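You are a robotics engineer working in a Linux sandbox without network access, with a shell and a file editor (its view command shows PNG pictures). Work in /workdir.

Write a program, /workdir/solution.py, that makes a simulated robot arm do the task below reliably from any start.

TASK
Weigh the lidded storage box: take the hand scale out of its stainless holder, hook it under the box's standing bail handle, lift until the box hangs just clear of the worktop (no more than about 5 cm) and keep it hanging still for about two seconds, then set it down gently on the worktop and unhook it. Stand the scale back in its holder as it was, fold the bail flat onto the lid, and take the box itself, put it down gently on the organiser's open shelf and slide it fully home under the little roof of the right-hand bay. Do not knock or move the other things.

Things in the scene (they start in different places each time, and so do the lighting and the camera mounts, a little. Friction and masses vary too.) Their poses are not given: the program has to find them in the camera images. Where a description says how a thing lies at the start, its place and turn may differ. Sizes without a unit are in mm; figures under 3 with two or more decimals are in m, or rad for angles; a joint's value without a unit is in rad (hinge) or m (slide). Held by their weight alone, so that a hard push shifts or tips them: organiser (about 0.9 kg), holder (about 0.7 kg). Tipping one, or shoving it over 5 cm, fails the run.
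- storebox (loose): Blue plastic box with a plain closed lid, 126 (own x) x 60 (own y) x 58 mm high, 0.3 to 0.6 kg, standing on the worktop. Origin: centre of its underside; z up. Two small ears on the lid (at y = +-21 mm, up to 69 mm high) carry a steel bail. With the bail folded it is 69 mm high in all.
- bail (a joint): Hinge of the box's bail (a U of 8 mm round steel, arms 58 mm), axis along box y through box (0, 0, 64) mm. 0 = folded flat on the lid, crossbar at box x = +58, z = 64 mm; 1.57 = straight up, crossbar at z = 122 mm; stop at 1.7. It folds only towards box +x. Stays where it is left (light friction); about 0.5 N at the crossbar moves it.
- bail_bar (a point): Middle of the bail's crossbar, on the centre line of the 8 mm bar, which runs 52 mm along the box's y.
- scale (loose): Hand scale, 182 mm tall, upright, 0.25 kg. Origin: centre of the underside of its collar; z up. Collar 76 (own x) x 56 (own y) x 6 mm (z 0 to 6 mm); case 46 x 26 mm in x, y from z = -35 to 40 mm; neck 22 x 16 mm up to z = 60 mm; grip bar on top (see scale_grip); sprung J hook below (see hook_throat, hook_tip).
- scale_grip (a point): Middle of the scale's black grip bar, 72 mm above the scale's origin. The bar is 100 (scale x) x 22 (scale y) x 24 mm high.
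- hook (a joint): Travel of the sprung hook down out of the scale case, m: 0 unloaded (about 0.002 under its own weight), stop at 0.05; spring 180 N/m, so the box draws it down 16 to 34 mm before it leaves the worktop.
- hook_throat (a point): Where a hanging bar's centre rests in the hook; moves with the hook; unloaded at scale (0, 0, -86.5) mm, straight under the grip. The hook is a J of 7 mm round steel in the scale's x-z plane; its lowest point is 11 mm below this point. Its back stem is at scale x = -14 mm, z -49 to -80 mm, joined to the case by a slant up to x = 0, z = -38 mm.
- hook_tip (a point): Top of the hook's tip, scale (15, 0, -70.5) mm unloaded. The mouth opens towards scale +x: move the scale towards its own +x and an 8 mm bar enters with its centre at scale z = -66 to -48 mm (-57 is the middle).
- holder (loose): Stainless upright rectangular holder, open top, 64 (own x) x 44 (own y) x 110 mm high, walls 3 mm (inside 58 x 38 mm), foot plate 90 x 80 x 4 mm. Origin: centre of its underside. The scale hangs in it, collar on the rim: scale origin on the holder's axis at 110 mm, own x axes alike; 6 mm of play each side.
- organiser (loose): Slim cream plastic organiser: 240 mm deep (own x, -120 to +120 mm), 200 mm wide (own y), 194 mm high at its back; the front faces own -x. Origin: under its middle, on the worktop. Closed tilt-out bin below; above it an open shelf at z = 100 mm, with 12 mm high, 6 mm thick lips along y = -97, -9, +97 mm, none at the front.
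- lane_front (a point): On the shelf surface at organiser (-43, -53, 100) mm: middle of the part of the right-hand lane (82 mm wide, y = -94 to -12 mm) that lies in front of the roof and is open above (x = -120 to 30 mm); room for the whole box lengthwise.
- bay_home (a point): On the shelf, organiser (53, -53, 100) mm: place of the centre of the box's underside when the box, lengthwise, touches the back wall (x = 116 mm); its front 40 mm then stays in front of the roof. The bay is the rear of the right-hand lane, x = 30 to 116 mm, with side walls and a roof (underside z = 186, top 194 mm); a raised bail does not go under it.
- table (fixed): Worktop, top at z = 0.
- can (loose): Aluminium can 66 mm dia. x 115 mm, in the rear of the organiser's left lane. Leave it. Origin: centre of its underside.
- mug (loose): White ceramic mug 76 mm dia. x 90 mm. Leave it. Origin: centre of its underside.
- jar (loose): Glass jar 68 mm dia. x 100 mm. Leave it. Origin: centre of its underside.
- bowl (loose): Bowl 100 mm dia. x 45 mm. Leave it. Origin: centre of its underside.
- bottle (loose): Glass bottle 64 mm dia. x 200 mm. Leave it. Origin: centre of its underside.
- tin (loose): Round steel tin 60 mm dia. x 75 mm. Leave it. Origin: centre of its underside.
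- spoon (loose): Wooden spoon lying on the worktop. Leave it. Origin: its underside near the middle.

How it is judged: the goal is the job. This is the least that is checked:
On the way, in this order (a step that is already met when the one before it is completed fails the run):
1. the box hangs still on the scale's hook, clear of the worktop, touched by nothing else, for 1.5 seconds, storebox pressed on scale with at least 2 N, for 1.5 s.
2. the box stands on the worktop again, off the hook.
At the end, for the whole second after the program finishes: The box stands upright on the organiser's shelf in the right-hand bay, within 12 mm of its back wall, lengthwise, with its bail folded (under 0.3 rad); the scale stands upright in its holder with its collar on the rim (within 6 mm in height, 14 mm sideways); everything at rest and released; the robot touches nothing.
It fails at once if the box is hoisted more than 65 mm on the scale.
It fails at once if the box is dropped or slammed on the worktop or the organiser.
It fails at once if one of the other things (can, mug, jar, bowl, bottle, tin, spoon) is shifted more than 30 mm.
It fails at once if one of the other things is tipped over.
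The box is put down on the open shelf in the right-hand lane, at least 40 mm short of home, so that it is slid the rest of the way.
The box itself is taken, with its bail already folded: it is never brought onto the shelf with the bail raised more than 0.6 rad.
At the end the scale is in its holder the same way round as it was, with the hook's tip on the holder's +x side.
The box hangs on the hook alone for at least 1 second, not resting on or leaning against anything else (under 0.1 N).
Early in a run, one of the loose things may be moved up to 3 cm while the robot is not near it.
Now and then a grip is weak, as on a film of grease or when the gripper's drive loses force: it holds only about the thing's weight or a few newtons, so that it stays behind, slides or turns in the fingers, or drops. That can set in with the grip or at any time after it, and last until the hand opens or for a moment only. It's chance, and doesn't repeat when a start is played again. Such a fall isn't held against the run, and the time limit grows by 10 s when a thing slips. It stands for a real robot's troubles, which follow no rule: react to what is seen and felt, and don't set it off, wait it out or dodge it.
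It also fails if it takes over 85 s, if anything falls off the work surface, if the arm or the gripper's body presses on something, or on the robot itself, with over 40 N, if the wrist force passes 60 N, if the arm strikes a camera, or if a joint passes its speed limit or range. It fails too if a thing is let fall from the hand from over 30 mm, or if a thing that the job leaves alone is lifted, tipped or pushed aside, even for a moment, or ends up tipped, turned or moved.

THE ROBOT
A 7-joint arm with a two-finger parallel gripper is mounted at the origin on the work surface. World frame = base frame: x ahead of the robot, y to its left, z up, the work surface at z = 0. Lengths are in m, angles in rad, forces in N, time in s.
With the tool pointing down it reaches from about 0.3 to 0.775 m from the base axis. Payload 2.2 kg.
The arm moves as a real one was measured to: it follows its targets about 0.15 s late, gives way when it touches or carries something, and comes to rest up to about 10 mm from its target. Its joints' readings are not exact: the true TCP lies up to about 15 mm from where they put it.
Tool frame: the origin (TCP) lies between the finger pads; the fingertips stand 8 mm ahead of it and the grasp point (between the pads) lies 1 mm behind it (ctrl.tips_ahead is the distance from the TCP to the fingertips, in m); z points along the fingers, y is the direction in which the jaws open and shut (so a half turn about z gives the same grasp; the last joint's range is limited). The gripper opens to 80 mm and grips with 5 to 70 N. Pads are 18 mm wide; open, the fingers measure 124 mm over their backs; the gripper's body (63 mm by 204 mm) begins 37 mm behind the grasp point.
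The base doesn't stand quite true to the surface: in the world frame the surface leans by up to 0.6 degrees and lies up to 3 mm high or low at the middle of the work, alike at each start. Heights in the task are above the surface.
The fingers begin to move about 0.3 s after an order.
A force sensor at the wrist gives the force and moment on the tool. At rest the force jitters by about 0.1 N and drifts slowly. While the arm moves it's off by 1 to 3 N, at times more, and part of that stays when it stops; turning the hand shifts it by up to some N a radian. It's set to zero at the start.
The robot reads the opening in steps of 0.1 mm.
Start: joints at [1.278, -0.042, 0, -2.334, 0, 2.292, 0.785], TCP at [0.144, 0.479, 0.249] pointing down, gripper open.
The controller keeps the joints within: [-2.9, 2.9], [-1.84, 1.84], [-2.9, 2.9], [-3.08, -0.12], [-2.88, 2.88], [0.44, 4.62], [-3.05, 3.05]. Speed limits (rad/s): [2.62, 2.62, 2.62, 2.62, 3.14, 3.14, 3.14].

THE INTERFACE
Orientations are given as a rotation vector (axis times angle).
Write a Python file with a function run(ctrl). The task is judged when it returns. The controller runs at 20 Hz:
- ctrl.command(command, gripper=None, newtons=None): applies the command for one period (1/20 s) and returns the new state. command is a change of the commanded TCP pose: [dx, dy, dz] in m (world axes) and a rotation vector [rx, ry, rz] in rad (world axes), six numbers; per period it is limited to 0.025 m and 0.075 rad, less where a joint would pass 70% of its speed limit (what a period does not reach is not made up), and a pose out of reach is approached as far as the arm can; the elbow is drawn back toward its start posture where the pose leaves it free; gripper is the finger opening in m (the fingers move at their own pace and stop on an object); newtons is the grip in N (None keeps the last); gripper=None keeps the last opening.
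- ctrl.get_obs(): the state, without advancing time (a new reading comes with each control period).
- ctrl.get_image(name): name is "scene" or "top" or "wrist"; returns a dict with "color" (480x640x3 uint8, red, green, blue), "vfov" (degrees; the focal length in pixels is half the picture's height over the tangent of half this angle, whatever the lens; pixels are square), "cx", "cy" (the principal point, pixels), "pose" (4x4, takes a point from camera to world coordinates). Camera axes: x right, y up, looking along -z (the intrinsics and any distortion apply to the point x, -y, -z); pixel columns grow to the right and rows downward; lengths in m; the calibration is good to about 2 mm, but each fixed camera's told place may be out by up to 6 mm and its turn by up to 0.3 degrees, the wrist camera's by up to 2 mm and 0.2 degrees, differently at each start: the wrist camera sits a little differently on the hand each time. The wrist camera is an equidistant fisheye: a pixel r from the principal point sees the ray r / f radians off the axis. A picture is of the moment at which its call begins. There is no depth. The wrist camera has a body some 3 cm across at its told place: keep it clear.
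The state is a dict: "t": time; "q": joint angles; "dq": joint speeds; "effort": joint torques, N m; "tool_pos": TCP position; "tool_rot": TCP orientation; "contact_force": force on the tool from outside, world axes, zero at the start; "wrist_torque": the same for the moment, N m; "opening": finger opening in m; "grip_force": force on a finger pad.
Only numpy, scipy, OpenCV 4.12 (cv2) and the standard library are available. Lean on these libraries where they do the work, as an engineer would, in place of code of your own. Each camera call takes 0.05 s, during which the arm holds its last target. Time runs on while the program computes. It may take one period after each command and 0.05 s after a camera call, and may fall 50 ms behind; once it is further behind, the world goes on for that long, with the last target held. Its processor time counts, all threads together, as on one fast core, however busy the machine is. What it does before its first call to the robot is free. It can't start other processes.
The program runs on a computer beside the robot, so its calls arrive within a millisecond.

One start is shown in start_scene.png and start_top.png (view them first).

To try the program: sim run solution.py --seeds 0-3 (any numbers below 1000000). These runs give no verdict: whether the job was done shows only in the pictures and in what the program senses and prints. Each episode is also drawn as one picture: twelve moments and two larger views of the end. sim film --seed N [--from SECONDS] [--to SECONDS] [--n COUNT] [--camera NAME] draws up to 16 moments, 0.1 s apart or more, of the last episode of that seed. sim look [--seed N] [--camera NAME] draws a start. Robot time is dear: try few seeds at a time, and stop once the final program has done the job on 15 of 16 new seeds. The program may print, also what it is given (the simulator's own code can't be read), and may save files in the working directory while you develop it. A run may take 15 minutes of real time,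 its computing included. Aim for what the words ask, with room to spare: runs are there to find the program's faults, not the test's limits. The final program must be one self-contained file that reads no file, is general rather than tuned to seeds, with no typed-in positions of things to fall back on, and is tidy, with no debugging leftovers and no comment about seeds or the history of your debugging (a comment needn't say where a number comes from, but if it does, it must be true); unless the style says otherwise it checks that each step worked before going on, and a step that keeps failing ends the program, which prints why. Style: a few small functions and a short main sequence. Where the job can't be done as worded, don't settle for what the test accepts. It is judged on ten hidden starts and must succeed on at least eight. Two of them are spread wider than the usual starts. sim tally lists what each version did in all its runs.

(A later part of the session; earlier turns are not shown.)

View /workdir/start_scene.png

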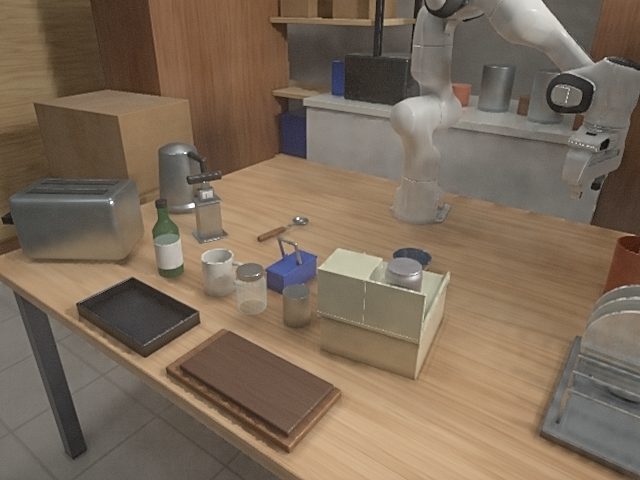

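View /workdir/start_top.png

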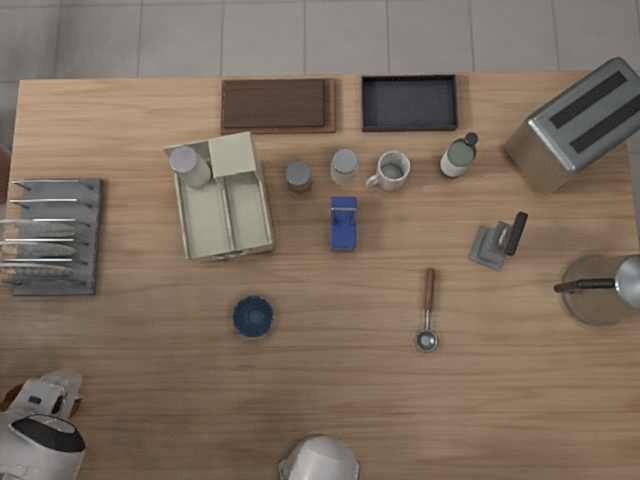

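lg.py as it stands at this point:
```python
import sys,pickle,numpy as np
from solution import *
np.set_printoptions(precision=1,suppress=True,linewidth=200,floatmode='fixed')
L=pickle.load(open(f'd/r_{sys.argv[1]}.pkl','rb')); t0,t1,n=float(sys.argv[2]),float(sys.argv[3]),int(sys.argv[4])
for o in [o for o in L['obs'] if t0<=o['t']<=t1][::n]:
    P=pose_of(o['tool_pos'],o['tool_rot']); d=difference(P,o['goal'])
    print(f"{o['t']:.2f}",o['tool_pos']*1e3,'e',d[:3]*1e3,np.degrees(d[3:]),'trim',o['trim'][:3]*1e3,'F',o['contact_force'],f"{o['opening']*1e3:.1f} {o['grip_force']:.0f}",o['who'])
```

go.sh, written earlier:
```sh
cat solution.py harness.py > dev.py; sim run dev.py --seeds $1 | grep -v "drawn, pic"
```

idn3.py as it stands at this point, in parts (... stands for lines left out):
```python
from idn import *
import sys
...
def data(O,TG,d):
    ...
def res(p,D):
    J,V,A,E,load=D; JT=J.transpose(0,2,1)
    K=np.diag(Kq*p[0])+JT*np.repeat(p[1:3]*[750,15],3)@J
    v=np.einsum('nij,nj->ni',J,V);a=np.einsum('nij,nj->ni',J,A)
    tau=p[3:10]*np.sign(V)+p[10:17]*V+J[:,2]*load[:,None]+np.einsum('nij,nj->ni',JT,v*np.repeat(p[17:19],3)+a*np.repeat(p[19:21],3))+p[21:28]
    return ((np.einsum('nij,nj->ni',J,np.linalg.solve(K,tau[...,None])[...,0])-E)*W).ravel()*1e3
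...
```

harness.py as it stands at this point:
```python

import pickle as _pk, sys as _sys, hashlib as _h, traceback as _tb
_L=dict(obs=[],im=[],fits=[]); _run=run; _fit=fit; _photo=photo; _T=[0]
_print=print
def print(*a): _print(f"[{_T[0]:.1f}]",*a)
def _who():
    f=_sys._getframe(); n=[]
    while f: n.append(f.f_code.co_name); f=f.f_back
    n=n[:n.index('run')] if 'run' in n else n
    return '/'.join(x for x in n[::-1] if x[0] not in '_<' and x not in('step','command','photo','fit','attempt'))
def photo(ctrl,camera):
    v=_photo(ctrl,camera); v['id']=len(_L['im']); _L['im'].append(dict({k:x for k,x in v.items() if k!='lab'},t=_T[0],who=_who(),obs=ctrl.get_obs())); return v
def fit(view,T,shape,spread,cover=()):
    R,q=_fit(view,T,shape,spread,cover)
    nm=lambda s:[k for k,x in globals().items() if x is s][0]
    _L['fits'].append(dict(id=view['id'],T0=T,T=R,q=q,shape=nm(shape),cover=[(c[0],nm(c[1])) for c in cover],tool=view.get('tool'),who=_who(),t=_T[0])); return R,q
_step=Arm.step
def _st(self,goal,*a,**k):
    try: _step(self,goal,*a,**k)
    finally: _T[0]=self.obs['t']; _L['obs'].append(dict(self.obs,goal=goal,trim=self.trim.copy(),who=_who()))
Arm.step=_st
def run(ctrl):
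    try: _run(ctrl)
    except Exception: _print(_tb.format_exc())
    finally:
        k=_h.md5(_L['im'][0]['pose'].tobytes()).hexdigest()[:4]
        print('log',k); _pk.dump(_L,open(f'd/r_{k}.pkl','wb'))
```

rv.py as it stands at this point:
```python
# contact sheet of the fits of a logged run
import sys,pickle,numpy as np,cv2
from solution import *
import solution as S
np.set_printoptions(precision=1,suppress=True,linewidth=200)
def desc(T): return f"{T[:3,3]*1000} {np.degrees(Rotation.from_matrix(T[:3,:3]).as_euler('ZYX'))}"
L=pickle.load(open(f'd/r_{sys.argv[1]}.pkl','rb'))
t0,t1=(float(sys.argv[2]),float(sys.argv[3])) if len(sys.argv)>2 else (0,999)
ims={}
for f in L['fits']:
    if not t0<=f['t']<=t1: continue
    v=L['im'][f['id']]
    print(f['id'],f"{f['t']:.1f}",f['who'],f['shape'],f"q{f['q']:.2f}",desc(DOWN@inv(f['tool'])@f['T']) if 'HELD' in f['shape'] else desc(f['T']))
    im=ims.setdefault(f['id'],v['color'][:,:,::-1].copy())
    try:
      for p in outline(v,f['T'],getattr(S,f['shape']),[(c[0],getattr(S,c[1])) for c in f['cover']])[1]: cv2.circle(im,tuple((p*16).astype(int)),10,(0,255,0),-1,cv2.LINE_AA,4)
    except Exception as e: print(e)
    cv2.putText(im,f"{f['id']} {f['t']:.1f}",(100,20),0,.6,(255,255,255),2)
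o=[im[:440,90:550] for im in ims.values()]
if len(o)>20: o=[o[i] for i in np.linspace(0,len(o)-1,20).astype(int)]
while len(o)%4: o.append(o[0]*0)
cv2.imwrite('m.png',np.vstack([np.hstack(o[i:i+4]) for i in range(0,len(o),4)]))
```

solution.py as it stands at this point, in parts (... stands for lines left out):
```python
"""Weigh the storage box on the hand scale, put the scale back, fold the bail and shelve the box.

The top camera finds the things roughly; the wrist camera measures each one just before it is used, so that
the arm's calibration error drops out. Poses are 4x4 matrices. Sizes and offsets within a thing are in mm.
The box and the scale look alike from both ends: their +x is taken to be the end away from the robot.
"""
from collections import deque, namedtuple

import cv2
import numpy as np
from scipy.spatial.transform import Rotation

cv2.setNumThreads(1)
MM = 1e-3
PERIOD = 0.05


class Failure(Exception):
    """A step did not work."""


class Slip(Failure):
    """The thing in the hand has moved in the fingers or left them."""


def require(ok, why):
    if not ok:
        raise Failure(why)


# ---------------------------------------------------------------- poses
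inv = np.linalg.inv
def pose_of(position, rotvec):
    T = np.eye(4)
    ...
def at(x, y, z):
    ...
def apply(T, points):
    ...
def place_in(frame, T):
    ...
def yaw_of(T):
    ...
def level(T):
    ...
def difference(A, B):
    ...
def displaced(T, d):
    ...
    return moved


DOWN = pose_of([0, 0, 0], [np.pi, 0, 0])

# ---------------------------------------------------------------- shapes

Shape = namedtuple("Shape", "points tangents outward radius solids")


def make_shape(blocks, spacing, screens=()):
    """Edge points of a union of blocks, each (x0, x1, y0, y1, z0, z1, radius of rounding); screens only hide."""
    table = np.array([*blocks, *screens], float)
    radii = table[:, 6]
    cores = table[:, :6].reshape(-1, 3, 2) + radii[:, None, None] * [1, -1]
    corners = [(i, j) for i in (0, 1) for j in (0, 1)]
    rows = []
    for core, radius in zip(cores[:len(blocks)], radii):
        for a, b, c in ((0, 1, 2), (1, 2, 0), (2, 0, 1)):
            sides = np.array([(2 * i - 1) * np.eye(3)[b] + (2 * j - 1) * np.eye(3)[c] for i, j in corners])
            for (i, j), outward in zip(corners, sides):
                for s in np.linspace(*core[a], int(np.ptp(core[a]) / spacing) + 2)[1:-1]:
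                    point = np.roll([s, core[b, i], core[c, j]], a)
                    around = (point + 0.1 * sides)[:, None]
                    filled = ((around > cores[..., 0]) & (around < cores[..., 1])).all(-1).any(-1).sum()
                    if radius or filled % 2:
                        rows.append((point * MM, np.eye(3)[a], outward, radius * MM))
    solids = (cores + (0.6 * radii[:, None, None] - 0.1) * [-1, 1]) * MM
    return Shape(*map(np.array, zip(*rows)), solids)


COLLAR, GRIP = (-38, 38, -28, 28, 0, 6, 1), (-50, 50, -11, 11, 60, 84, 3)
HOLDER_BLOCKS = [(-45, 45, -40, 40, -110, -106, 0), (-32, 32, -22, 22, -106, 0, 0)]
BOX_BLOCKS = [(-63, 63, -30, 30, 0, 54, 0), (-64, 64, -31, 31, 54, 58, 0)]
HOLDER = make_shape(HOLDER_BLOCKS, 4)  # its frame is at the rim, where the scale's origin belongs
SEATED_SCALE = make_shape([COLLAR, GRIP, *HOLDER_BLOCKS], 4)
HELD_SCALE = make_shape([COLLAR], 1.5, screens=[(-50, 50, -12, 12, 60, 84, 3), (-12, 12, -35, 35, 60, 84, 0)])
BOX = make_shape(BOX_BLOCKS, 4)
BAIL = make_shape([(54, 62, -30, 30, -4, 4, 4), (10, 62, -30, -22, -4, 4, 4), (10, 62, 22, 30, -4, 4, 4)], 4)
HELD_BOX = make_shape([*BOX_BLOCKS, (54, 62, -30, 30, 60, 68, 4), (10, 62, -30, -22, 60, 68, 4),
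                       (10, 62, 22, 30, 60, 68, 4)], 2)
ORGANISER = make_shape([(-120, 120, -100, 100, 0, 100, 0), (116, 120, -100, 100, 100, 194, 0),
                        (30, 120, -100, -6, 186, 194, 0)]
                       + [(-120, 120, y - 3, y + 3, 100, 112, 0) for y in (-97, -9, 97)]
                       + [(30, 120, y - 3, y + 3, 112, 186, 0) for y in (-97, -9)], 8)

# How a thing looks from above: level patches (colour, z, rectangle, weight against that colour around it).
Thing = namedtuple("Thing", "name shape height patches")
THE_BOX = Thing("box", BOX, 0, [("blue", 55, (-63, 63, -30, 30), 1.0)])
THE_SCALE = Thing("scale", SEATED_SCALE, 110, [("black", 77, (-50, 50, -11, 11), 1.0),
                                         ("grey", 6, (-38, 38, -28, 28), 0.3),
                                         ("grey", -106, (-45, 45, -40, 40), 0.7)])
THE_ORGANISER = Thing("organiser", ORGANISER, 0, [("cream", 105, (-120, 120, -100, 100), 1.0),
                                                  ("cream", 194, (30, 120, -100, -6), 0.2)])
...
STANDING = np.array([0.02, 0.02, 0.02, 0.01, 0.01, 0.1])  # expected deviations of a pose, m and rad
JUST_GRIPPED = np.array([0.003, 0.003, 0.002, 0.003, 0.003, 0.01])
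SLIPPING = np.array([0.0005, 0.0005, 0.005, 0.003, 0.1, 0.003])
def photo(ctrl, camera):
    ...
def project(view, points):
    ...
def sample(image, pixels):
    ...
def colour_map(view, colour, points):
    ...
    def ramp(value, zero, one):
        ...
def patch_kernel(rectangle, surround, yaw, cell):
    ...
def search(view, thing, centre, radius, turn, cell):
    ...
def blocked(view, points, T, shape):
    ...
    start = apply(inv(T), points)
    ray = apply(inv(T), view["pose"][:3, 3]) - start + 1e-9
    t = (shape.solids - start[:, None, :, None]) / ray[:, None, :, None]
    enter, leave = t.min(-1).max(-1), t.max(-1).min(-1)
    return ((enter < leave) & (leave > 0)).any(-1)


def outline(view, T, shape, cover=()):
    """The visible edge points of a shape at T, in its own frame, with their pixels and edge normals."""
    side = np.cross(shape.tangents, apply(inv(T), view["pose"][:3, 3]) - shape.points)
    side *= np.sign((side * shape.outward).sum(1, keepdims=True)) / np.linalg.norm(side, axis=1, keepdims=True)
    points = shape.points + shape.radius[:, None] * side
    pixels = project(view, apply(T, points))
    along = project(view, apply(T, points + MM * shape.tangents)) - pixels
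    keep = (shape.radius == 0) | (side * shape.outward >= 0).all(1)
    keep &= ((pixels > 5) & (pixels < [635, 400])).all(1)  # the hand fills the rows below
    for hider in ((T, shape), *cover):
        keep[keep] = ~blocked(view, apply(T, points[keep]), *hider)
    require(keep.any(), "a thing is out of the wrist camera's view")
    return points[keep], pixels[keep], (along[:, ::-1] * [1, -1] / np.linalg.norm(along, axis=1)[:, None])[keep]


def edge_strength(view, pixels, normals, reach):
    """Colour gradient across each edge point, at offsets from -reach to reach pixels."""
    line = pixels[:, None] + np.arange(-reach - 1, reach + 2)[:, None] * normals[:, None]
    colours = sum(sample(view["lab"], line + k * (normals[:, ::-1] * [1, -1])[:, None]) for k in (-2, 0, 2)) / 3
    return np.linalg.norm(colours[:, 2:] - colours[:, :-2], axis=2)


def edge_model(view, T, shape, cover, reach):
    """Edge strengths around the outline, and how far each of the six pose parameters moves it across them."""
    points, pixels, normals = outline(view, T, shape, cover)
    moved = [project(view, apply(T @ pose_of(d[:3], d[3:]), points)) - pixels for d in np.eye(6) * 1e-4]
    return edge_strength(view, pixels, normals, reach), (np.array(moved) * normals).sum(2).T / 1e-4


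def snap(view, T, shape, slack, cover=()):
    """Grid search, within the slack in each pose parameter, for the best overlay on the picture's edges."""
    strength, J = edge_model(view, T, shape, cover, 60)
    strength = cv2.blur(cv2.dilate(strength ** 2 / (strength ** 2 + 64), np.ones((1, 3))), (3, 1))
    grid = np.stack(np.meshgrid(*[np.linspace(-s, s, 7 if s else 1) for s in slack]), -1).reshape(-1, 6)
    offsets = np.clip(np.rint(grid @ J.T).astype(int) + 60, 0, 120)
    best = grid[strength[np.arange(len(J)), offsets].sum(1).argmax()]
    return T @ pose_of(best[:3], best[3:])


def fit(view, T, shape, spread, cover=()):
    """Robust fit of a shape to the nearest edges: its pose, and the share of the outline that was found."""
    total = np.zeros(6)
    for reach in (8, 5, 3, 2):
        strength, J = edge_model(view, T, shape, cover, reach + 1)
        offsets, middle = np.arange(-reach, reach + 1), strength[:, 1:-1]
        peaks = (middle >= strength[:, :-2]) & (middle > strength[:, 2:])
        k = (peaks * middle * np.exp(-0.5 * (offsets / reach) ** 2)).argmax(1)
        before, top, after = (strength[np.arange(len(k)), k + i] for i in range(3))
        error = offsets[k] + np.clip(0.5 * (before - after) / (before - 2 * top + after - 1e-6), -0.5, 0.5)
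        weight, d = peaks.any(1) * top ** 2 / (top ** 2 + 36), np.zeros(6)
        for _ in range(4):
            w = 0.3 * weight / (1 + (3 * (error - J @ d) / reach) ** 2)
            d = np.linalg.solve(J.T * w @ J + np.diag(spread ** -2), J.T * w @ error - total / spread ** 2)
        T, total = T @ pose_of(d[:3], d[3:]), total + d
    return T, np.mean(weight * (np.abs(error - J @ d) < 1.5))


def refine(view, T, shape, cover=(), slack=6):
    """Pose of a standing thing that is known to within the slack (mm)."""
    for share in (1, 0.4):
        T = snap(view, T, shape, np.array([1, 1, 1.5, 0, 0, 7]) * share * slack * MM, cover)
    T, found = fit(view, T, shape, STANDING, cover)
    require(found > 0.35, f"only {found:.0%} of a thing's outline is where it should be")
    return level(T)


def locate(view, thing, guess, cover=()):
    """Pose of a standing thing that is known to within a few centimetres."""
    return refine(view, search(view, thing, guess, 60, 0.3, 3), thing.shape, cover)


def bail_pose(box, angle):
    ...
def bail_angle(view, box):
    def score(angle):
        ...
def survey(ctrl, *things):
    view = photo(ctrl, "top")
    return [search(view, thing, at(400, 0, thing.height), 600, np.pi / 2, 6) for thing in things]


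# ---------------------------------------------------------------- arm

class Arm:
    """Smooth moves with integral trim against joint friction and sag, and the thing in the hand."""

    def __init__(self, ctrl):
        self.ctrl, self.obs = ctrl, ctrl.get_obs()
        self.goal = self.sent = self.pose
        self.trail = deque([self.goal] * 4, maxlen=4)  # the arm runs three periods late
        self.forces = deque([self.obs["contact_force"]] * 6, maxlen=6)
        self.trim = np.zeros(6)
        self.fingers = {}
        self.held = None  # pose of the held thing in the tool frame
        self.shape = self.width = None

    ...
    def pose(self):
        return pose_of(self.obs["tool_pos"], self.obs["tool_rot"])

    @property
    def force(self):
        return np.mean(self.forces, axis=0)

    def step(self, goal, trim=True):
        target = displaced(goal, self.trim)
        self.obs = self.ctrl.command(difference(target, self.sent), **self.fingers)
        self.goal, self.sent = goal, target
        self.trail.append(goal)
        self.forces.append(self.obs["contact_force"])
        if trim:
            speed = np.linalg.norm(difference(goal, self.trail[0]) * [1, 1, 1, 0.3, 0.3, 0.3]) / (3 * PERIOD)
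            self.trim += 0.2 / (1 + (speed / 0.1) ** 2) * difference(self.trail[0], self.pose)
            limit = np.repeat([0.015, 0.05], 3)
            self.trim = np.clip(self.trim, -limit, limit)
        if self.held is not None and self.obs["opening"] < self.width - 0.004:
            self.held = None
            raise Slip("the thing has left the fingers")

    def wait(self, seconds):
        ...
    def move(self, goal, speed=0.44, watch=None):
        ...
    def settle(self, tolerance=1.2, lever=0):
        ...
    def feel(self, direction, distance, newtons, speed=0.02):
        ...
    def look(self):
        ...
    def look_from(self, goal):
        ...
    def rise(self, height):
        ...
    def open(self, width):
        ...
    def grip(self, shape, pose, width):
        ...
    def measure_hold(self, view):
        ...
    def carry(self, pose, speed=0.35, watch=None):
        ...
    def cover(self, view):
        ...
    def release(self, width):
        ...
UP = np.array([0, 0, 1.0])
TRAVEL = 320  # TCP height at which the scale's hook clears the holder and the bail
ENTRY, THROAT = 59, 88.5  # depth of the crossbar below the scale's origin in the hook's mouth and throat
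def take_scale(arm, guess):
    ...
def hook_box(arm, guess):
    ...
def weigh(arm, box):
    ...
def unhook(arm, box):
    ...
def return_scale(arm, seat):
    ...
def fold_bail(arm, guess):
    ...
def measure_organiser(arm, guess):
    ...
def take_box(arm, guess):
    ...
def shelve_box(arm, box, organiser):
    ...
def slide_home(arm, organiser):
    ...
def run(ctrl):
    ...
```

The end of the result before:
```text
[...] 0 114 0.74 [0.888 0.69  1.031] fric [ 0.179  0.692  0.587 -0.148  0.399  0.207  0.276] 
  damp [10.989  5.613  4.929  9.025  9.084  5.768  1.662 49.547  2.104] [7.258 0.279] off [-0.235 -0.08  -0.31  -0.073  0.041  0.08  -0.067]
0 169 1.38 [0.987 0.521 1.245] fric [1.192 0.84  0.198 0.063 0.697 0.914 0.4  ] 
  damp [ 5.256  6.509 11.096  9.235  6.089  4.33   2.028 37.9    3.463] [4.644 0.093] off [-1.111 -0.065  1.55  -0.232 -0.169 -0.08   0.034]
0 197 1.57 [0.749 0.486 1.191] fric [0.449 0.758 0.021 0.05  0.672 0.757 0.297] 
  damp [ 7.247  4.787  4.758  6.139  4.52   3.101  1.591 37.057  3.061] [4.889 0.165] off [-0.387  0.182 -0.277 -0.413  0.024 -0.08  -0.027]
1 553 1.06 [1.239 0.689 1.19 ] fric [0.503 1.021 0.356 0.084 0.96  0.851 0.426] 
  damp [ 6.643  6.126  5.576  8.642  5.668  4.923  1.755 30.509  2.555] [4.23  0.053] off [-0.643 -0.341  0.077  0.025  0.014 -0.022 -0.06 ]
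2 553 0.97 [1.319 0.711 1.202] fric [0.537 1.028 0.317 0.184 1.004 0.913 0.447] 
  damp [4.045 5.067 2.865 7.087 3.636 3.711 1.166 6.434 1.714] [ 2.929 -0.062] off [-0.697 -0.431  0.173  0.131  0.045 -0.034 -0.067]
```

```bash
cd /workdir; cat >> idn3.py <<'E'
print('simple')
def res2(p,D):
    J,V,A,E,load=D; JT=J.transpose(0,2,1)
    K=np.diag(Kq*1.3)+JT*np.repeat([550,18],3)@J
    v=np.einsum('nij,nj->ni',J,V);a=np.einsum('nij,nj->ni',J,A)
    tau=p[:7]*np.sign(V)+p[7:14]*V+J[:,2]*load[:,None]+p[16:23]
    return ((np.einsum('nij,nj->ni',J,np.linalg.solve(K,tau[...,None])[...,0])+p[14]*v+p[15]*a-E)*W).ravel()*1e3
p0=np.r_[[.5]*7,[4,6,5,5,3,2,1],0,0,[0]*7]
Ds=[data(*r,3) for r in R]; D=[np.concatenate(x) for x in zip(*Ds)]
for DD in [D]+Ds:
    p=least_squares(lambda p:np.r_[res2(p,DD),(p-p0)/(abs(p0)+.3)*2],p0,loss='soft_l1').x; print(np.median(abs(res2(p,DD))).round(2),p[:7],p[7:14],p[14:16])
E
OPENBLAS_NUM_THREADS=1 python3 idn3.py | sed -n '/simple/,$p'
```

```text
simple
1.28 [0.318 0.97  0.093 0.259 0.934 0.937 0.3  ] [2.862 4.695 2.501 5.731 2.508 3.095 0.789] [-0.029  0.003]
0.89 [0.276 0.795 0.493 0.553 0.896 0.405 0.528] [ -5.134   5.023 -11.958   3.364  13.811   6.474   1.317] [-0.006  0.002]
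0.63 [ 0.553  1.083  0.827 -0.033  0.496  0.651  0.331] [7.541 4.8   6.59  8.734 9.678 4.823 0.555] [-0.055  0.003]
1.36 [0.654 0.932 0.09  0.252 0.939 1.021 0.276] [2.604 5.258 3.212 6.507 2.307 2.624 0.662] [-0.031  0.003]
1.14 [ 0.493  1.003 -0.004  0.436  0.831  1.054  0.381] [2.664 4.539 2.77  5.304 3.219 2.618 0.181] [-0.028  0.003]
```

```bash
cd /workdir; python3 - <<'E'
s=open('solution.py').read()
s=s.replace('''class Arm:
''','''LINKS = [pose_of([a, 0, 0], [twist * np.pi / 2, 0, 0]) @ pose_of([0, 0, d], [0, 0, 0]) for a, d, twist in
         [(0, 0.333, 0), (0, 0, -1), (0, 0.316, 1), (0.0825, 0, 1), (-0.0825, 0.384, -1), (0, 0, 1), (0.088, 0, 1)]]
JOINT_STIFFNESS, TOOL_STIFFNESS = np.array([52, 39, 65, 32, 45, 32, 13]), np.repeat([550, 18], 3)
FRICTION, DAMPING = np.array([0.45, 0.85, 0.25, 0.2, 0.8, 0.8, 0.35]), np.array([3, 5, 2.7, 6.2, 2.7, 2.9, 0.8])


def jacobian(obs):
    T, columns = np.eye(4), []
    for link, angle in zip(LINKS, obs["q"]):
        T = T @ link @ pose_of([0, 0, 0], [0, 0, angle])
        columns.append(np.r_[np.cross(T[:3, 2], obs["tool_pos"] - T[:3, 3]), T[:3, 2]])
    return np.array(columns).T


class Arm:
''')
a=s.index('    def step(self'); b=s.index('        if self.held is not None and')
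s=s[:a]+'''    def lead(self, motion):
        """How far the target must run ahead to overcome the joints' friction and damping in this motion."""
        J = jacobian(self.obs)
        turns = np.linalg.pinv(J) @ motion
        self.sense = np.clip(self.sense + turns / SW, -1, 1)
        torque = FF * FRICTION * self.sense + DD * DAMPING * turns / PERIOD
        return J @ np.linalg.solve(np.diag(JOINT_STIFFNESS) + J.T * TOOL_STIFFNESS @ J, torque) - DD * 0.6 * motion

    def step(self, goal, trim=True):
        correction = np.zeros(6)
        if trim:
            speed = np.linalg.norm(difference(self.trail[-1], self.trail[0]) * [1, 1, 1, 0.3, 0.3, 0.3]) / 0.2
            error = np.mean([difference(late, self.pose) for late in list(self.trail)[:3]], axis=0)
            correction = KI / (1 + (speed / 0.06) ** 2) * error
        self.trim = np.clip(self.trim + correction, -MAX_TRIM, MAX_TRIM)
        target = displaced(goal, self.trim + self.lead(difference(goal, self.goal) + CS * correction))
        self.obs = self.ctrl.command(difference(target, self.sent), **self.fingers)
        self.goal, self.sent = goal, target
        self.trail.append(goal)
        self.forces.append(self.obs["contact_force"])
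'''+s[b:]
s=s.replace("deque([self.goal] * 4, maxlen=4)","deque([self.goal] * 5, maxlen=5)").replace("        self.trim = np.zeros(6)\n","        self.trim, self.sense = np.zeros(6), np.zeros(7)\n")
s=s.replace("\n\ndef jacobian","MAX_TRIM = np.repeat([0.015, 0.04], 3)\nSW, FF, DD, KI, CS = 0.001, 1, 1, 0.12, 1\n\n\ndef jacobian")
open('solution.py','w').write(s)
E
cat > mt.py <<'E'

def run(ctrl):
    global SW,FF,DD,KI,CS
    np.set_printoptions(precision=1,suppress=True,linewidth=200,floatmode='fixed')
    arm=Arm(ctrl); arm.rise(330); F=pose_of([.5,-.3,.1],[0,0,.3]); G=pose_of([.5,0,.1],[0,0,-.3])
    for SW,FF,DD,KI,CS in MODES:
        print('mode',SW,FF,DD,KI,CS); arm.move(G@at(0,0,250)@DOWN)
        for tg,sp in ((F@at(-40,0,260),.4),(F@at(0,4,235),.4),(F@at(0,4,160),.1),(F@at(0,4,260),.2),(F@at(55,4,260),.07)):
            d=difference(tg@DOWN,arm.goal)[:3]; d/=np.linalg.norm(d); E=[]
            def w():
                e=difference(arm.pose@at(0,0,100),tg@DOWN@at(0,0,100))[:3]; E.append(np.linalg.norm(e-d*(e@d))*1e3)
            arm.move(tg@DOWN,sp,w); S=[]
            for i in range(14):
                arm.step(arm.goal); S.append(np.linalg.norm(difference(arm.pose@at(0,0,100),arm.goal@at(0,0,100))[:3])*1e3)
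            print('  cross max %.1f'%max(E),'settle',np.array(S[1::2]),'ang',np.degrees(difference(arm.pose,arm.goal)[3:]))
MODES=[(.001,0,0,.12,0),(.001,1,1,.12,1),(.001,1,1,.12,0),(.001,.7,1,.15,1)]
E
cat solution.py mt.py > dev2.py; sim run dev2.py --seeds 2
```

```text
seed 2: ran (40.85 s)
  peaks (forces smoothed over 0.04 s; joint_speed as a share of its limit): {'wrist_N': 1.91, 'joint_speed': 0.46}
  printed:
    mode 0.001 0 0 0.12 0
      cross max 6.4 settle [2.2 3.3 2.6 3.0 1.8 0.6 0.9] ang [-0.2  0.1  0.2]
      cross max 10.0 settle [10.1  7.2  4.8  3.7  2.8  1.6  2.1] ang [0.4 0.4 0.1]
      cross max 3.3 settle [1.9 1.3 1.2 1.2 1.3 1.4 1.5] ang [ 0.2 -0.3 -0.2]
      cross max 14.9 settle [10.4  8.6  6.2  4.4  3.3  2.6  1.7] ang [ 0.0 -0.3  0.0]
      cross max 2.7 settle [1.5 1.2 1.1 0.9 0.7 0.5 0.5] ang [ 0.1  0.2 -0.0]
    mode 0.001 1 1 0.12 1
      cross max 4.4 settle [5.4 7.4 5.2 2.9 2.9 3.0 2.1] ang [-0.2  0.1  0.2]
      cross max 7.2 settle [7.9 7.0 4.5 1.9 1.6 2.1 1.9] ang [ 0.1  0.1 -0.0]
      cross max 1.7 settle [0.7 0.5 0.5 0.8 1.0 1.0 1.0] ang [ 0.0 -0.0 -0.1]
      cross max 5.1 settle [5.3 5.3 3.7 2.3 2.5 2.5 2.5] ang [ 0.1 -0.1  0.1]
      cross max 2.3 settle [0.9 0.6 0.5 0.4 0.5 0.5 0.5] ang [-0.0 -0.0 -0.0]
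    mode 0.001 1 1 0.12 0
      cross max 2.9 settle [5.3 7.2 5.1 3.3 2.8 2.7 2.5] ang [-0.1  0.3  0.2]
      cross max 7.2 settle [8.0 6.4 4.5 2.9 2.6 2.5 2.4] ang [-0.0 -0.0  0.1]
      cross max 1.6 settle [0.8 0.8 0.9 1.0 1.2 1.3 1.4] ang [ 0.1  0.1 -0.1]
      cross max 5.0 settle [5.7 6.0 4.8 3.7 3.0 2.2 1.7] ang [-0.1 -0.3  0.1]
      cross max 4.0 settle [1.4 1.1 1.0 0.8 0.7 0.6 0.5] ang [ 0.0  0.0 -0.0]
    mode 0.001 0.7 1 0.15 1
      cross max 4.2 settle [3.6 5.2 2.8 3.4 5.1 4.6 2.5] ang [ 0.1 -0.0  0.4]
      cross max 6.0 settle [8.7 6.4 4.2 2.4 2.0 2.2 2.4] ang [-0.2  0.1 -0.0]
      cross max 1.7 settle [0.8 0.7 0.7 0.9 1.0 0.9 1.0] ang [ 0.0 -0.0 -0.2]
      cross max 5.8 settle [4.9 4.8 3.1 2.0 2.2 2.5 2.5] ang [ 0.3 -0.2 -0.1]
      cross max 2.4 settle [0.8 0.5 0.3 0.3 0.3 0.3 0.3] ang [ 0.0 -0.0 -0.0]
seed 2 drawn, picture: /workdir/pics/film_29_2.png
1 run
```

```bash
cd /workdir; python3 lg.py 6024 55 58.6 3; python3 - <<'E'
s=open('solution.py').read()
# shapes with a pivot
s=s.replace('"points tangents outward radius solids")','"points tangents outward radius solids pivot")')
s=s.replace('''def make_shape(blocks, spacing, screens=()):
    """Edge points of a union of blocks, each (x0, x1, y0, y1, z0, z1, radius of rounding); screens only hide."""''','''def make_shape(blocks, spacing, screens=(), pivot=0):
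    """Edge points of a union of blocks, each (x0, x1, y0, y1, z0, z1, radius of rounding).

    Screens hide edges but add none. The pivot is the height about which a fit turns the shape.
    """''').replace("zip(*rows)), solids)","zip(*rows)), solids, at(0, 0, pivot))")
a=s.index('COLLAR, GRIP = '); b=s.index('ORGANISER = make')
s=s[:a]+'''SCALE_GRASP, BOX_GRASP = 70, 44  # height of the TCP on the scale and on the box
COLLAR, GRIP = (-38, 38, -28, 28, 0, 6, 1), (-50, 50, -11, 11, 60, 84, 3)
FOOT = (-45, 45, -40, 40, -110, -106, 0)  # the holder's frame is at its rim, where the scale's origin belongs
BOX_BLOCKS = [(-63, 63, -30, 30, 0, 54, 0), (-64, 64, -31, 31, 54, 58, 0)]
HOLDER = make_shape([FOOT, (-32, -29, -22, 22, -106, 0, 0), (29, 32, -22, 22, -106, 0, 0),
                     (-29, 29, -22, -19, -106, 0, 0), (-29, 29, 19, 22, -106, 0, 0)], 4)
SEATED_SCALE = make_shape([COLLAR, GRIP, FOOT, (-32, 32, -22, 22, -106, 0, 0)], 4)
HELD_SCALE = make_shape([COLLAR], 1.5, [(-50, 50, -12, 12, 60, 84, 3), (-12, 12, -35, 35, 60, 84, 0)], SCALE_GRASP)
BOX = make_shape(BOX_BLOCKS, 4)
BAIL = make_shape([(54, 62, -30, 30, -4, 4, 4), (10, 62, -30, -22, -4, 4, 4), (10, 62, 22, 30, -4, 4, 4)], 4)
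HELD_BOX = make_shape([*BOX_BLOCKS, (54, 62, -30, 30, 60, 68, 4), (10, 62, -30, -22, 60, 68, 4),
                       (10, 62, 22, 30, 60, 68, 4)], 2, pivot=BOX_GRASP)
'''+s[b:]
s=s.replace("def edge_model(",'''def nudged(T, shape, d):
    return T @ shape.pivot @ pose_of(d[:3], d[3:]) @ inv(shape.pivot)


def edge_model(''').replace("apply(T @ pose_of(d[:3], d[3:]), points)","apply(nudged(T, shape, d), points)").replace("return T @ pose_of(best[:3], best[3:])","return nudged(T, shape, best)").replace("T, total = T @ pose_of(d[:3], d[3:]), total + d","T, total = nudged(T, shape, d), total + d")
a=s.index('class Slip'); b=s.index('def require')
s=s[:a]+'''class GiveUp(Exception):
    """A step keeps failing."""


'''+s[b:]
s=s.replace("SW, FF, DD, KI, CS = 0.001, 1, 1, 0.12, 1\n","")
s=s.replace("from collections import deque, namedtuple\n","from collections import deque, namedtuple\nfrom types import SimpleNamespace\n")
a=s.index('class Arm:')
s=s[:a]+'''class Arm:
    """Smooth moves, with feed-forward and a slow trim against friction and sag, and the thing in the hand."""

    def __init__(self, ctrl):
        self.ctrl, self.obs = ctrl, ctrl.get_obs()
        self.goal = self.sent = self.pose
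        self.trail = deque([self.goal] * 5, maxlen=5)  # the arm runs about three periods late
        self.forces = deque([self.obs["contact_force"]] * 6, maxlen=6)
        self.trim, self.motion, self.sense = np.zeros(6), np.zeros(6), np.zeros(7)
        self.fingers = {}
        self.held = None  # pose of the held thing in the tool frame
        self.shape = self.width = self.clarity = None
        self.wary = False  # whether a slip interrupts the present step

    @property
    def pose(self):
        return pose_of(self.obs["tool_pos"], self.obs["tool_rot"])

    def force(self, periods=6):
        return np.mean(list(self.forces)[-periods:], axis=0)

    def lead(self, motion):
        """How far the target must run ahead to overcome friction, damping and inertia in a period's motion."""
        J = jacobian(self.obs)
        turns = np.linalg.pinv(J) @ motion
        self.sense = np.clip(self.sense + turns / 0.001, -1, 1)
        change, self.motion = motion - self.motion, motion
        stiffness = np.diag(JOINT_STIFFNESS) + J.T * TOOL_STIFFNESS @ J
        torque = FRICTION * self.sense + DAMPING * turns / PERIOD
        return J @ np.linalg.solve(stiffness, torque) - 0.6 * motion + change

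    def step(self, goal, trim=True):
        speed = np.linalg.norm(difference(self.trail[-1], self.trail[0]) * [1, 1, 1, 0.3, 0.3, 0.3]) / (4 * PERIOD)
        error = np.mean([difference(late, self.pose) for late in list(self.trail)[:3]], axis=0)
        correction = trim * 0.12 / (1 + (speed / 0.06) ** 2) * error
        self.trim = np.clip(self.trim + correction, -MAX_TRIM, MAX_TRIM)
        target = displaced(goal, self.trim + self.lead(difference(goal, self.goal) + correction))
        command = difference(target, self.sent)
        command /= max(1, np.linalg.norm(command[:3]) / 0.0245, np.linalg.norm(command[3:]) / 0.074)
        self.obs = self.ctrl.command(command, **self.fingers)
        self.goal, self.sent = goal, displaced(self.sent, command)
        self.trail.append(goal)
        self.forces.append(self.obs["contact_force"])
        if self.held is not None and self.obs["opening"] < self.width - 0.004:
            self.open(78)
            raise Failure("the thing has left the fingers")
        if self.obs["grip_force"] < GRIP_FORCE / 3:
            self.alarm("the grip has gone weak")

    def alarm(self, why):
        if self.wary:
            self.wary = False
            raise Failure(why)

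    def wait(self, seconds):
        for _ in range(round(seconds / PERIOD)):
            self.step(self.goal, trim=False)

    def move(self, goal, speed=0.42, limit=None, watch=False):
        """Straight move with a peak speed. Backs off from a resistance over the limit (N); may watch the hold."""
        start, d, base = self.goal, difference(goal, self.goal), self.force()
        length, angle = np.linalg.norm(d[:3]), np.linalg.norm(d[3:])
        seconds = max(1.5 * length / speed, 1.5 * angle / 1.3, np.sqrt(6 * length / 1.3), 0.2)
        for n, u in enumerate(np.linspace(0, 1, int(np.ceil(seconds / PERIOD)) + 1)[1:]):
            self.step(displaced(start, d * u * u * (3 - 2 * u)))
            if limit and (base - self.force(2)) @ d[:3] > limit * length:
                self.goal = self.pose
                self.move(start)
                raise Failure("something is in the way")
            if watch and n % 4 == 3:
                self.look()

    def settle(self, tolerance, lever=0):
        """Wait, 0.8 s at most, until the point a lever ahead of the TCP is within the tolerance (mm)."""
        for n in range(16):
            self.step(self.goal)
            error = place_in(self.goal @ at(0, 0, lever), self.pose @ at(0, 0, lever))
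            if n >= 3 and np.linalg.norm(error) < tolerance:
                return

    def feel(self, direction, distance, newtons, speed=0.02):
        """Creep along a direction for a distance (mm); True as soon as the resistance has grown by newtons."""
        start, base = self.pose, self.force()
        for _ in range(int((distance + 10) * MM / speed / PERIOD)):
            self.step(displaced(self.goal, np.r_[direction, 0, 0, 0] * speed * PERIOD), trim=False)
            if (base - self.force(2)) @ direction > newtons:
                return True
            if difference(self.pose, start)[:3] @ direction > distance * MM:
                break
        return False

    def rise(self, height):
        if self.goal[2, 3] < (height - 2) * MM:
            self.move(at(0, 0, height - self.goal[2, 3] / MM) @ self.goal)

    def look(self):
        """A wrist picture. The held thing is checked in it, and hides what lies behind it."""
        view = dict(photo(self.ctrl, "wrist"), tool=self.pose, cover=[])
        self.obs = self.ctrl.get_obs()
        if self.held is not None:
            self.check_hold(view)
            view["cover"] = [(view["tool"] @ self.held, self.shape)]
        return view

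    def look_from(self, goal):
        self.move(goal)
        self.wait(0.3)
        return self.look()

    def open(self, width):
        self.held, self.wary, self.fingers = None, False, dict(gripper=width * MM, newtons=GRIP_FORCE)

    def release(self, width):
        self.open(width)
        self.wait(0.6)

    def grip(self, shape, pose, width):
        """Close on a thing of a width (mm) that stands at a pose, and measure how it lies in the hand."""
        self.open(0)
        self.wait(0.4)
        for _ in range(25):
            before = self.obs["opening"]
            self.wait(PERIOD)
            if before - self.obs["opening"] < 0.0002:
                break
        self.wait(0.1)
        if abs(self.obs["opening"] / MM - width) > 2.5 or self.obs["grip_force"] < GRIP_FORCE / 3:
            self.release(78)
            raise Failure("the fingers did not close flat and firmly")
        view, held = self.look(), inv(self.pose) @ pose
        held = displaced(held, difference(DOWN, held) * [0, 1, 0, 1, 0, 1])  # the pads centre and square it
        T = snap(view, view["tool"] @ held, shape, [0.003, 0.003, 0.002, 0, 0, 0])
        T, self.clarity = fit(view, T, shape, JUST_GRIPPED)
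        self.held, self.shape, self.width, self.wary = inv(view["tool"]) @ T, shape, self.obs["opening"], True

    def check_hold(self, view):
        before = view["tool"] @ self.held
        T, found = fit(view, before, self.shape, SLIPPING)
        if found < 0.7 * self.clarity:
            wide = fit(view, snap(view, before, self.shape, [0, 0, 0.012, 0, 0.15, 0]), self.shape, SLIPPING)
            T, found = max((T, found), wide, key=lambda result: result[1])
        slip = difference(T @ self.shape.pivot, before @ self.shape.pivot)
        if np.linalg.norm(slip[:3]) > 0.003 or np.linalg.norm(slip[3:]) > 0.04:
            self.held = inv(view["tool"]) @ T
            self.alarm("the thing has moved in the fingers")

    def carry(self, pose, speed=0.35, **options):
        """Bring the held thing to a pose."""
        self.move(pose @ inv(self.held), speed, **options)


# ---------------------------------------------------------------- the job

UP = np.array([0, 0, 1.0])
BAR = 122  # height of the upright bail's crossbar
MOUTH, THROAT = 59, 88.5  # depth of the hook's mouth and throat below the scale's origin
SPRING = 0.18  # N per mm


def attempt(step, arm, scene, tries=3):
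    for _ in range(tries):
        try:
            return step(arm, scene)
        except Failure as why:
            print(f"{step.__name__}: {why}")
    raise GiveUp(f"{step.__name__} failed {tries} times")


def crossbar(view, box):
    return place_in(box, bail_pose(box, bail_angle(view, box)) @ at(58, 0, 0))


def take_scale(arm, scene):
    arm.rise(280)
    arm.open(55)
    scene.seat = locate(arm.look_from(scene.seat @ at(-10, 0, 170) @ DOWN), THE_SCALE, scene.seat)
    arm.move(scene.seat @ at(0, 0, 115) @ DOWN, 0.15)
    arm.settle(3)
    scene.seat = refine(arm.look(), scene.seat, SEATED_SCALE, slack=3)
    arm.move(scene.seat @ at(0, 0, SCALE_GRASP) @ DOWN, 0.08, limit=8)
    arm.settle(1.2)
    arm.grip(HELD_SCALE, scene.seat, 22)
    arm.carry(scene.seat @ at(0, 0, 40), 0.12)
    arm.wait(0.15)
    arm.look()
    arm.carry(scene.seat @ at(0, 0, 135), 0.2)


def approach_bail(arm, scene):
    """Hold the hook's mouth level with the crossbar, a little short of it; return the crossbar's place."""
    view = arm.look_from(scene.box @ at(-65, 0, 245) @ inv(arm.held))
    scene.box = locate(view, THE_BOX, scene.box)
    x, _, z = crossbar(view, scene.box)
    arm.carry(scene.box @ at(x - 50, 0, z + MOUTH), 0.15, limit=5)
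    arm.settle(3, 130)
    view = arm.look()
    scene.box = refine(view, scene.box, BOX, slack=3)
    return crossbar(view, scene.box)


def hang_box(arm, scene, bar):
    arm.carry(scene.box @ at(bar[0], 0, bar[2] + MOUTH), 0.07)
    arm.settle(2, 130)
    arm.wait(0.15)
    tare = arm.force()[2]
    arm.carry(scene.box @ at(0, 0, BAR + THROAT), 0.06)
    arm.carry(scene.box @ at(0, 0, BAR + THROAT + 50), 0.045, watch=True)
    arm.settle(2)
    for _ in range(5):
        arm.wait(0.4)
        view = arm.look()
    weight = tare - arm.force()[2]
    require(weight > 1.8, "the box is not on the hook")
    height = place_in(scene.box, refine(view, scene.box @ at(0, 0, 50 - weight / SPRING), BOX))[2]
    require(height > 6, "the box is not clear of the worktop")
    arm.wary = False
    print(f"the box weighs {weight / 9.81:.2f} kg, hanging {height:.0f} mm above the worktop")


def unhook(arm, scene):
    """Set the box down, if it hangs, and draw the hook out from under the bail."""
    arm.wary = False
    if place_in(scene.box, arm.goal @ arm.held)[2] > BAR + THROAT + 12:
        arm.carry(scene.box @ at(0, 0, BAR + THROAT + 5), 0.05)
    arm.look()
    arm.carry(scene.box @ at(0, 0, BAR + MOUTH), 0.08)
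    arm.settle(2, 130)
    arm.carry(scene.box @ at(-50, 0, BAR + MOUTH), 0.1)
    arm.wait(0.2)
    view = arm.look()
    scene.box = locate(view, THE_BOX, scene.box)
    gap = crossbar(view, scene.box)[0] - place_in(scene.box, arm.pose @ arm.held)[0]
    require(gap > 28, "the hook is still under the bail")


def return_scale(arm, scene):
    arm.wary = False
    if arm.held is not None:
        if np.abs(place_in(scene.seat, arm.goal @ arm.held) / [15, 15, 100]).max() > 1:
            arm.rise(310)
            view = arm.look_from(scene.seat @ at(-40, 0, 130) @ inv(arm.held))
            scene.seat = refine(view, scene.seat, HOLDER)
            arm.carry(scene.seat @ at(0, 0, 115), 0.15)
            arm.settle(5, 130)
            arm.carry(scene.seat @ at(0, 0, 48), 0.12, limit=5)
            arm.settle(1.5, 100)
        arm.carry(scene.seat @ at(0, 0, 8), 0.06, limit=5)
        arm.wait(0.15)
        require(arm.feel(-UP, 16, 3), "the collar has not met the rim")
        print("touch", place_in(scene.seat, arm.pose @ arm.held).round(1))
        arm.release(55)
    view = arm.look_from(scene.seat @ at(-10, 0, 170) @ DOWN)
    error = place_in(scene.seat, locate(view, THE_SCALE, scene.seat))
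    print("seated", error.round(1))
    require(np.hypot(*error[:2]) < 12 and abs(error[2]) < 6, "the scale is not seated in its holder")


def weigh_box(arm, scene):
    """Whatever goes wrong, the scale goes back into its holder, ready for a fresh grip."""
    try:
        take_scale(arm, scene)
        bar = approach_bail(arm, scene)
        try:
            hang_box(arm, scene, bar)
        finally:
            if arm.held is not None:
                attempt(unhook, arm, scene, 2)
    finally:
        attempt(return_scale, arm, scene)


def measure_organiser(arm, scene):
    arm.rise(280)
    arm.open(0)
    view = arm.look_from(scene.organiser @ at(-50, -30, 320) @ DOWN)
    scene.organiser = locate(view, THE_ORGANISER, scene.organiser)


def inspect_box(arm, scene, x, z):
    """Measure the box from a point over it; return the bail's angle."""
    if np.hypot(*place_in(scene.box, arm.goal)[:2]) > 80:
        arm.rise(240)
        arm.move(scene.box @ at(x, 0, 240) @ DOWN)
    view = arm.look_from(scene.box @ at(x, 0, z) @ DOWN)
    scene.box = locate(view, THE_BOX, scene.box)
    return bail_angle(view, scene.box)


def fold_bail(arm, scene):
    """Tip the bail over with the fingertips' front edge, then follow its arc down with their underside."""
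    arm.open(0)
    angle = inspect_box(arm, scene, -35, 160)
    if angle > 1:
        arm.move(scene.box @ at(-30, 0, 124) @ DOWN, 0.15)
        arm.settle(2)
        arm.move(scene.box @ at(27, 0, 124) @ DOWN, 0.1)
    else:
        arm.move(scene.box @ at(58 * np.cos(angle), 0, 140) @ DOWN)
    for stage in (0.6, 0.15):
        if stage < angle:
            arm.move(scene.box @ at(58 * np.cos(stage) - 2, 0, 76 + 58 * np.sin(stage)) @ DOWN, 0.09)
    arm.wait(0.15)
    print("fold", round(angle, 2), arm.feel(-UP, 12, 3), place_in(scene.box, arm.pose).round(1))
    arm.move(scene.box @ at(45, 0, 135) @ DOWN)
    arm.open(78)
    before = scene.box
    angle = inspect_box(arm, scene, 10, 140)
    print("bail", angle, place_in(before, scene.box).round(1))
    require(angle < 0.16, "the bail is not flat")


def shelve_box(arm, scene):
    arm.move(scene.box @ at(0, 0, BOX_GRASP) @ DOWN, 0.13, limit=8)
    arm.settle(2)
    arm.grip(HELD_BOX, scene.box, 60)
    arm.carry(scene.box @ at(0, 0, 25), 0.08)
    arm.wait(0.15)
    arm.look()
    arm.carry(scene.box @ at(0, 0, 135), 0.2)
    arm.wary = False
    x, y, _ = place_in(scene.organiser, scene.box)
    if x > -50:
        arm.carry(scene.organiser @ at(-55, y, 135))
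    spot = scene.organiser @ at(-50, -53, 100)
    arm.carry(spot @ at(-3, 0, 35))
    arm.settle(3)
    arm.look()
    arm.carry(spot @ at(0, 0, 7), 0.06, limit=8)
    arm.wait(0.15)
    require(arm.feel(-UP, 16, 4), "the box has not met the shelf")
    print("touch", place_in(spot, arm.pose @ arm.held).round(1))
    arm.release(78)
    arm.move(spot @ at(0, 0, 90) @ DOWN)
    scene.box = spot


def slide_home(arm, scene):
    lane = scene.organiser @ at(0, -53, 100)
    behind = place_in(lane, scene.box)[0] - 87
    arm.open(20)
    arm.move(lane @ at(behind, 0, 90) @ DOWN)
    arm.move(lane @ at(behind, 0, 48) @ DOWN, 0.12, limit=8)
    arm.settle(3)
    arm.move(lane @ at(-30, 0, 48) @ DOWN, 0.09, limit=7)
    print("touch", arm.feel(lane[:3, 0], 24, 3), place_in(lane, arm.pose).round(1))
    arm.move(lane @ at(-40, 0, 55) @ DOWN)
    view = arm.look_from(lane @ at(-60, 0, 200) @ DOWN)
    scene.organiser = refine(view, scene.organiser, ORGANISER)
    view["cover"] = [(scene.organiser, ORGANISER)]
    scene.box = refine(view, lane @ at(50, 0, 0), BOX)
    gap = 53 - place_in(scene.organiser, scene.box)[0]
    print("home", place_in(scene.organiser, scene.box).round(1), place_in(lane, scene.organiser).round(1))
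    require(gap < 5, f"the box is {gap:.0f} mm short of home")


def run(ctrl):
    try:
        box, seat, organiser = survey(ctrl, THE_BOX, THE_SCALE, THE_ORGANISER)
        arm, scene = Arm(ctrl), SimpleNamespace(box=box, seat=seat, organiser=organiser)
        for step in (weigh_box, measure_organiser, fold_bail, shelve_box, slide_home):
            attempt(step, arm, scene)
        print("done")
    except (Failure, GiveUp) as why:
        print(f"stopped: {why}")
'''
s=s.replace("MAX_TRIM = np.repeat([0.015, 0.04], 3)\n","MAX_TRIM = np.repeat([0.015, 0.04], 3)\nGRIP_FORCE = 50\n")
s=s.replace("np.array([0.45, 0.85, 0.25, 0.2, 0.8, 0.8, 0.35])","np.array([0.4, 0.8, 0.25, 0.2, 0.75, 0.75, 0.33])")
# the cover travels with the view
s=s.replace("def outline(view, T, shape, cover=()):","def outline(view, T, shape):").replace("((T, shape), *cover)",'((T, shape), *view["cover"])')
s=s.replace("shape, cover, ","shape, ").replace("outline(view, T, shape, cover)","outline(view, T, shape)").replace("slack, cover=())","slack)").replace("spread, cover=())","spread)").replace("shape, cover=(), slack","shape, slack").replace(" * MM, cover)"," * MM)").replace("STANDING, cover)","STANDING)").replace("guess, cover=())","guess)").replace("thing.shape, cover)","thing.shape)")
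open('solution.py','w').write(s)
s=open('harness.py').read()
s=s.replace("def fit(view,T,shape,spread,cover=()):\n    R,q=_fit(view,T,shape,spread,cover)","def fit(view,T,shape,spread):\n    R,q=_fit(view,T,shape,spread); cover=view['cover']")
open('harness.py','w').write(s)
s=open('rv.py').read()
s=s.replace("outline(v,f['T'],getattr(S,f['shape']),[(c[0],getattr(S,c[1])) for c in f['cover']])","outline(dict(v,cover=[(c[0],getattr(S,c[1])) for c in f['cover']]),f['T'],getattr(S,f['shape']))")
open('rv.py','w').write(s)
E
grep -n cover solution.py; sh go.sh 0-1
```

```text
55.00 [443.9 306.6 189.7] e [-7.7 -6.5 24.5] [-0.1  0.3  0.3] trim [-2.5 -2.2  2.5] F [-0.1 -1.3  1.0] 20.1 0 slide_home/move
55.15 [443.7 306.4 169.5] e [-7.9 -6.8  9.2] [0.3 0.0 0.0] trim [0.9 0.7 0.5] F [ 0.4 -2.3 -1.1] 20.0 0 slide_home/settle
55.30 [446.0 308.4 159.2] e [-5.5 -4.8 -1.1] [ 0.5 -0.1 -0.2] trim [4.7 4.0 0.0] F [ 0.5 -1.7 -0.6] 20.0 0 slide_home/settle
55.45 [450.7 312.2 161.0] e [-0.9 -1.0  0.7] [ 0.8 -0.5 -0.2] trim [6.2 5.5 0.3] F [ 0.7 -0.9  0.9] 20.0 0 slide_home/settle
55.60 [454.0 315.7 162.9] e [0.3 2.9 2.6] [ 1.0 -0.9 -0.2] trim [ 5.3  4.6 -1.1] F [ 0.8 -0.9  0.2] 20.0 0 slide_home/move
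55.75 [456.3 316.3 161.3] e [-3.3  4.3  1.0] [ 1.0 -0.9 -0.3] trim [ 3.8  2.8 -2.0] F [ 0.5 -0.4  0.1] 20.0 0 slide_home/move
55.90 [460.8 314.2 159.4] e [-7.5  3.4 -1.0] [ 0.7 -0.6 -0.7] trim [ 3.0  1.5 -1.9] F [ 0.9 -0.5  0.0] 20.0 0 slide_home/move
56.05 [468.1 311.8 159.6] e [-11.3   2.6  -0.7] [ 0.3 -0.3 -1.2] trim [ 2.9  1.0 -1.5] F [-1.8 -0.3 -0.3] 20.0 1 slide_home/move
56.20 [474.9 311.2 159.9] e [-16.9   3.8  -0.4] [-0.0  0.1 -1.0] trim [ 4.0  0.4 -1.3] F [-3.0 -0.5 -0.9] 20.0 2 slide_home/move
56.35 [486.3 308.5 160.0] e [-18.8   3.0  -0.3] [-0.4  0.2 -0.7] trim [ 5.8 -0.1 -1.2] F [-7.9 -0.7  5.4] 20.0 5 slide_home/move
56.50 [494.8 305.9 160.5] e [-23.5   2.2   0.2] [-0.8  0.7  0.0] trim [ 8.8 -0.3 -1.2] F [-8.8 -1.3  0.9] 20.0 5 slide_home/move
56.65 [509.6 302.7 160.6] e [-21.2   0.8   0.2] [-0.8  0.6  0.3] trim [12.1 -0.1 -1.3] F [-7.4  0.3  0.8] 20.0 4 slide_home/move
56.80 [526.7 299.6 160.6] e [-15.1  -0.7   0.2] [-0.7  0.2  0.4] trim [14.2  0.6 -1.4] F [-7.9 -3.1  1.4] 20.0 4 slide_home/move
56.95 [540.8 298.0 160.6] e [-9.7 -1.1  0.3] [-0.6  0.1  0.4] trim [15.0  1.6 -1.5] F [-9.0 -1.5  2.3] 20.0 5 slide_home/move
57.10 [550.9 297.7 160.6] e [-5.5 -0.5  0.3] [-0.6  0.0  0.3] trim [14.9  2.4 -1.6] F [-8.8 -2.0  2.2] 20.0 5 slide_home/move
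57.25 [557.1 297.8 160.6] e [-1.4 -0.1  0.3] [-0.6  0.0  0.3] trim [14.6  2.8 -1.8] F [-8.7 -2.4  2.8] 20.0 5 slide_home/move
57.40 [559.7 298.0 160.6] e [-1.8  0.5  0.3] [-0.4  0.1  0.2] trim [14.6  2.8 -1.8] F [-9.2 -2.5  3.0] 20.0 5 slide_home/feel
57.55 [561.4 298.0 160.6] e [-3.1  0.9  0.3] [-0.3  0.1  0.1] trim [14.6  2.8 -1.8] F [-9.3 -2.4  3.3] 20.0 5 slide_home/feel
57.70 [564.2 297.8 160.6] e [-3.3  1.2  0.3] [-0.3  0.1  0.1] trim [14.6  2.8 -1.8] F [-10.0  -1.9   2.8] 20.0 5 slide_home/feel
57.85 [567.3 297.5 160.6] e [-3.1  1.3  0.3] [-0.3  0.1  0.1] trim [14.6  2.8 -1.8] F [-9.3 -2.2  3.0] 20.0 5 slide_home/feel
58.00 [570.3 297.1 160.7] e [-3.1  1.3  0.3] [-0.3  0.1  0.1] trim [14.6  2.8 -1.8] F [-8.8 -1.4  3.3] 20.0 5 slide_home/feel
58.15 [573.2 296.7 160.7] e [-3.1  1.4  0.4] [-0.3  0.1  0.1] trim [14.6  2.8 -1.8] F [-9.6 -1.7  3.6] 20.0 5 slide_home/feel
58.30 [576.2 296.3 160.7] e [-3.1  1.4  0.4] [-0.3  0.1  0.1] trim [14.6  2.8 -1.8] F [-9.6 -2.0  3.3] 20.0 5 slide_home/feel
58.45 [579.1 295.9 160.7] e [ 3.4  0.5 -1.1] [-0.3  0.2  0.1] trim [14.7  2.4 -2.0] F [-9.0 -1.8  3.6] 20.0 5 slide_home/move
58.60 [579.6 296.0 160.7] e [20.7 -1.9 -6.7] [-0.3  0.2  0.1] trim [14.3  2.2 -1.9] F [-6.4 -3.1  3.3] 20.0 4 slide_home/move
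222:    for hider in ((T, shape), *view["cover"]):
420:        view = dict(photo(self.ctrl, "wrist"), tool=self.pose, cover=[])
424:            view["cover"] = [(view["tool"] @ self.held, self.shape)]
671:    view["cover"] = [(scene.organiser, ORGANISER)]
seed 0: ran (11.95 s, 0.85 s of it while the program computed)
  peaks (forces smoothed over 0.04 s; joint_speed as a share of its limit): {'wrist_N': 4.48, 'joint_speed': 0.33}
  printed:
    [8.8] return_scale: the thing has left the fingers
    [9.9] seated [-13.8  25.9  -9.6]
    [9.9] return_scale: the scale is not seated in its holder
    [10.5] seated [-0.1 -1.8  6.9]
    [10.5] return_scale: the scale is not seated in its holder
    [10.5] stopped: return_scale failed 3 times
    [10.5] log 6024
seed 1: ran (55.27 s, 1.22 s of it while the program computed)
  peaks (forces smoothed over 0.04 s; joint_speed as a share of its limit): {'wrist_N': 16.94, 'joint_speed': 0.46}
  printed:
    [18.7] the box weighs 0.49 kg, hanging 24 mm above the worktop
    [28.2] touch [-0.2  0.8  3.8]
    [29.8] seated [-4.7 -0.9 -4.1]
    [38.7] fold 1.6 True [53.8 -0.5 79.3]
    [40.0] bail 0.225 [-4.3 -0.2 -1.8]
    [40.0] fold_bail: the bail is not flat
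    [42.9] fold 0.12 False [ 55.2  -1.4 123.3]
    [43.9] bail 0.025 [-6.2  1.2 -7.2]
    [52.0] shelve_box: the box has not met the shelf
    [52.9] shelve_box: something is in the way
    [54.0] shelve_box: something is in the way
    [54.0] stopped: shelve_box failed 3 times
    [54.0] log 4c7f
2 run
```

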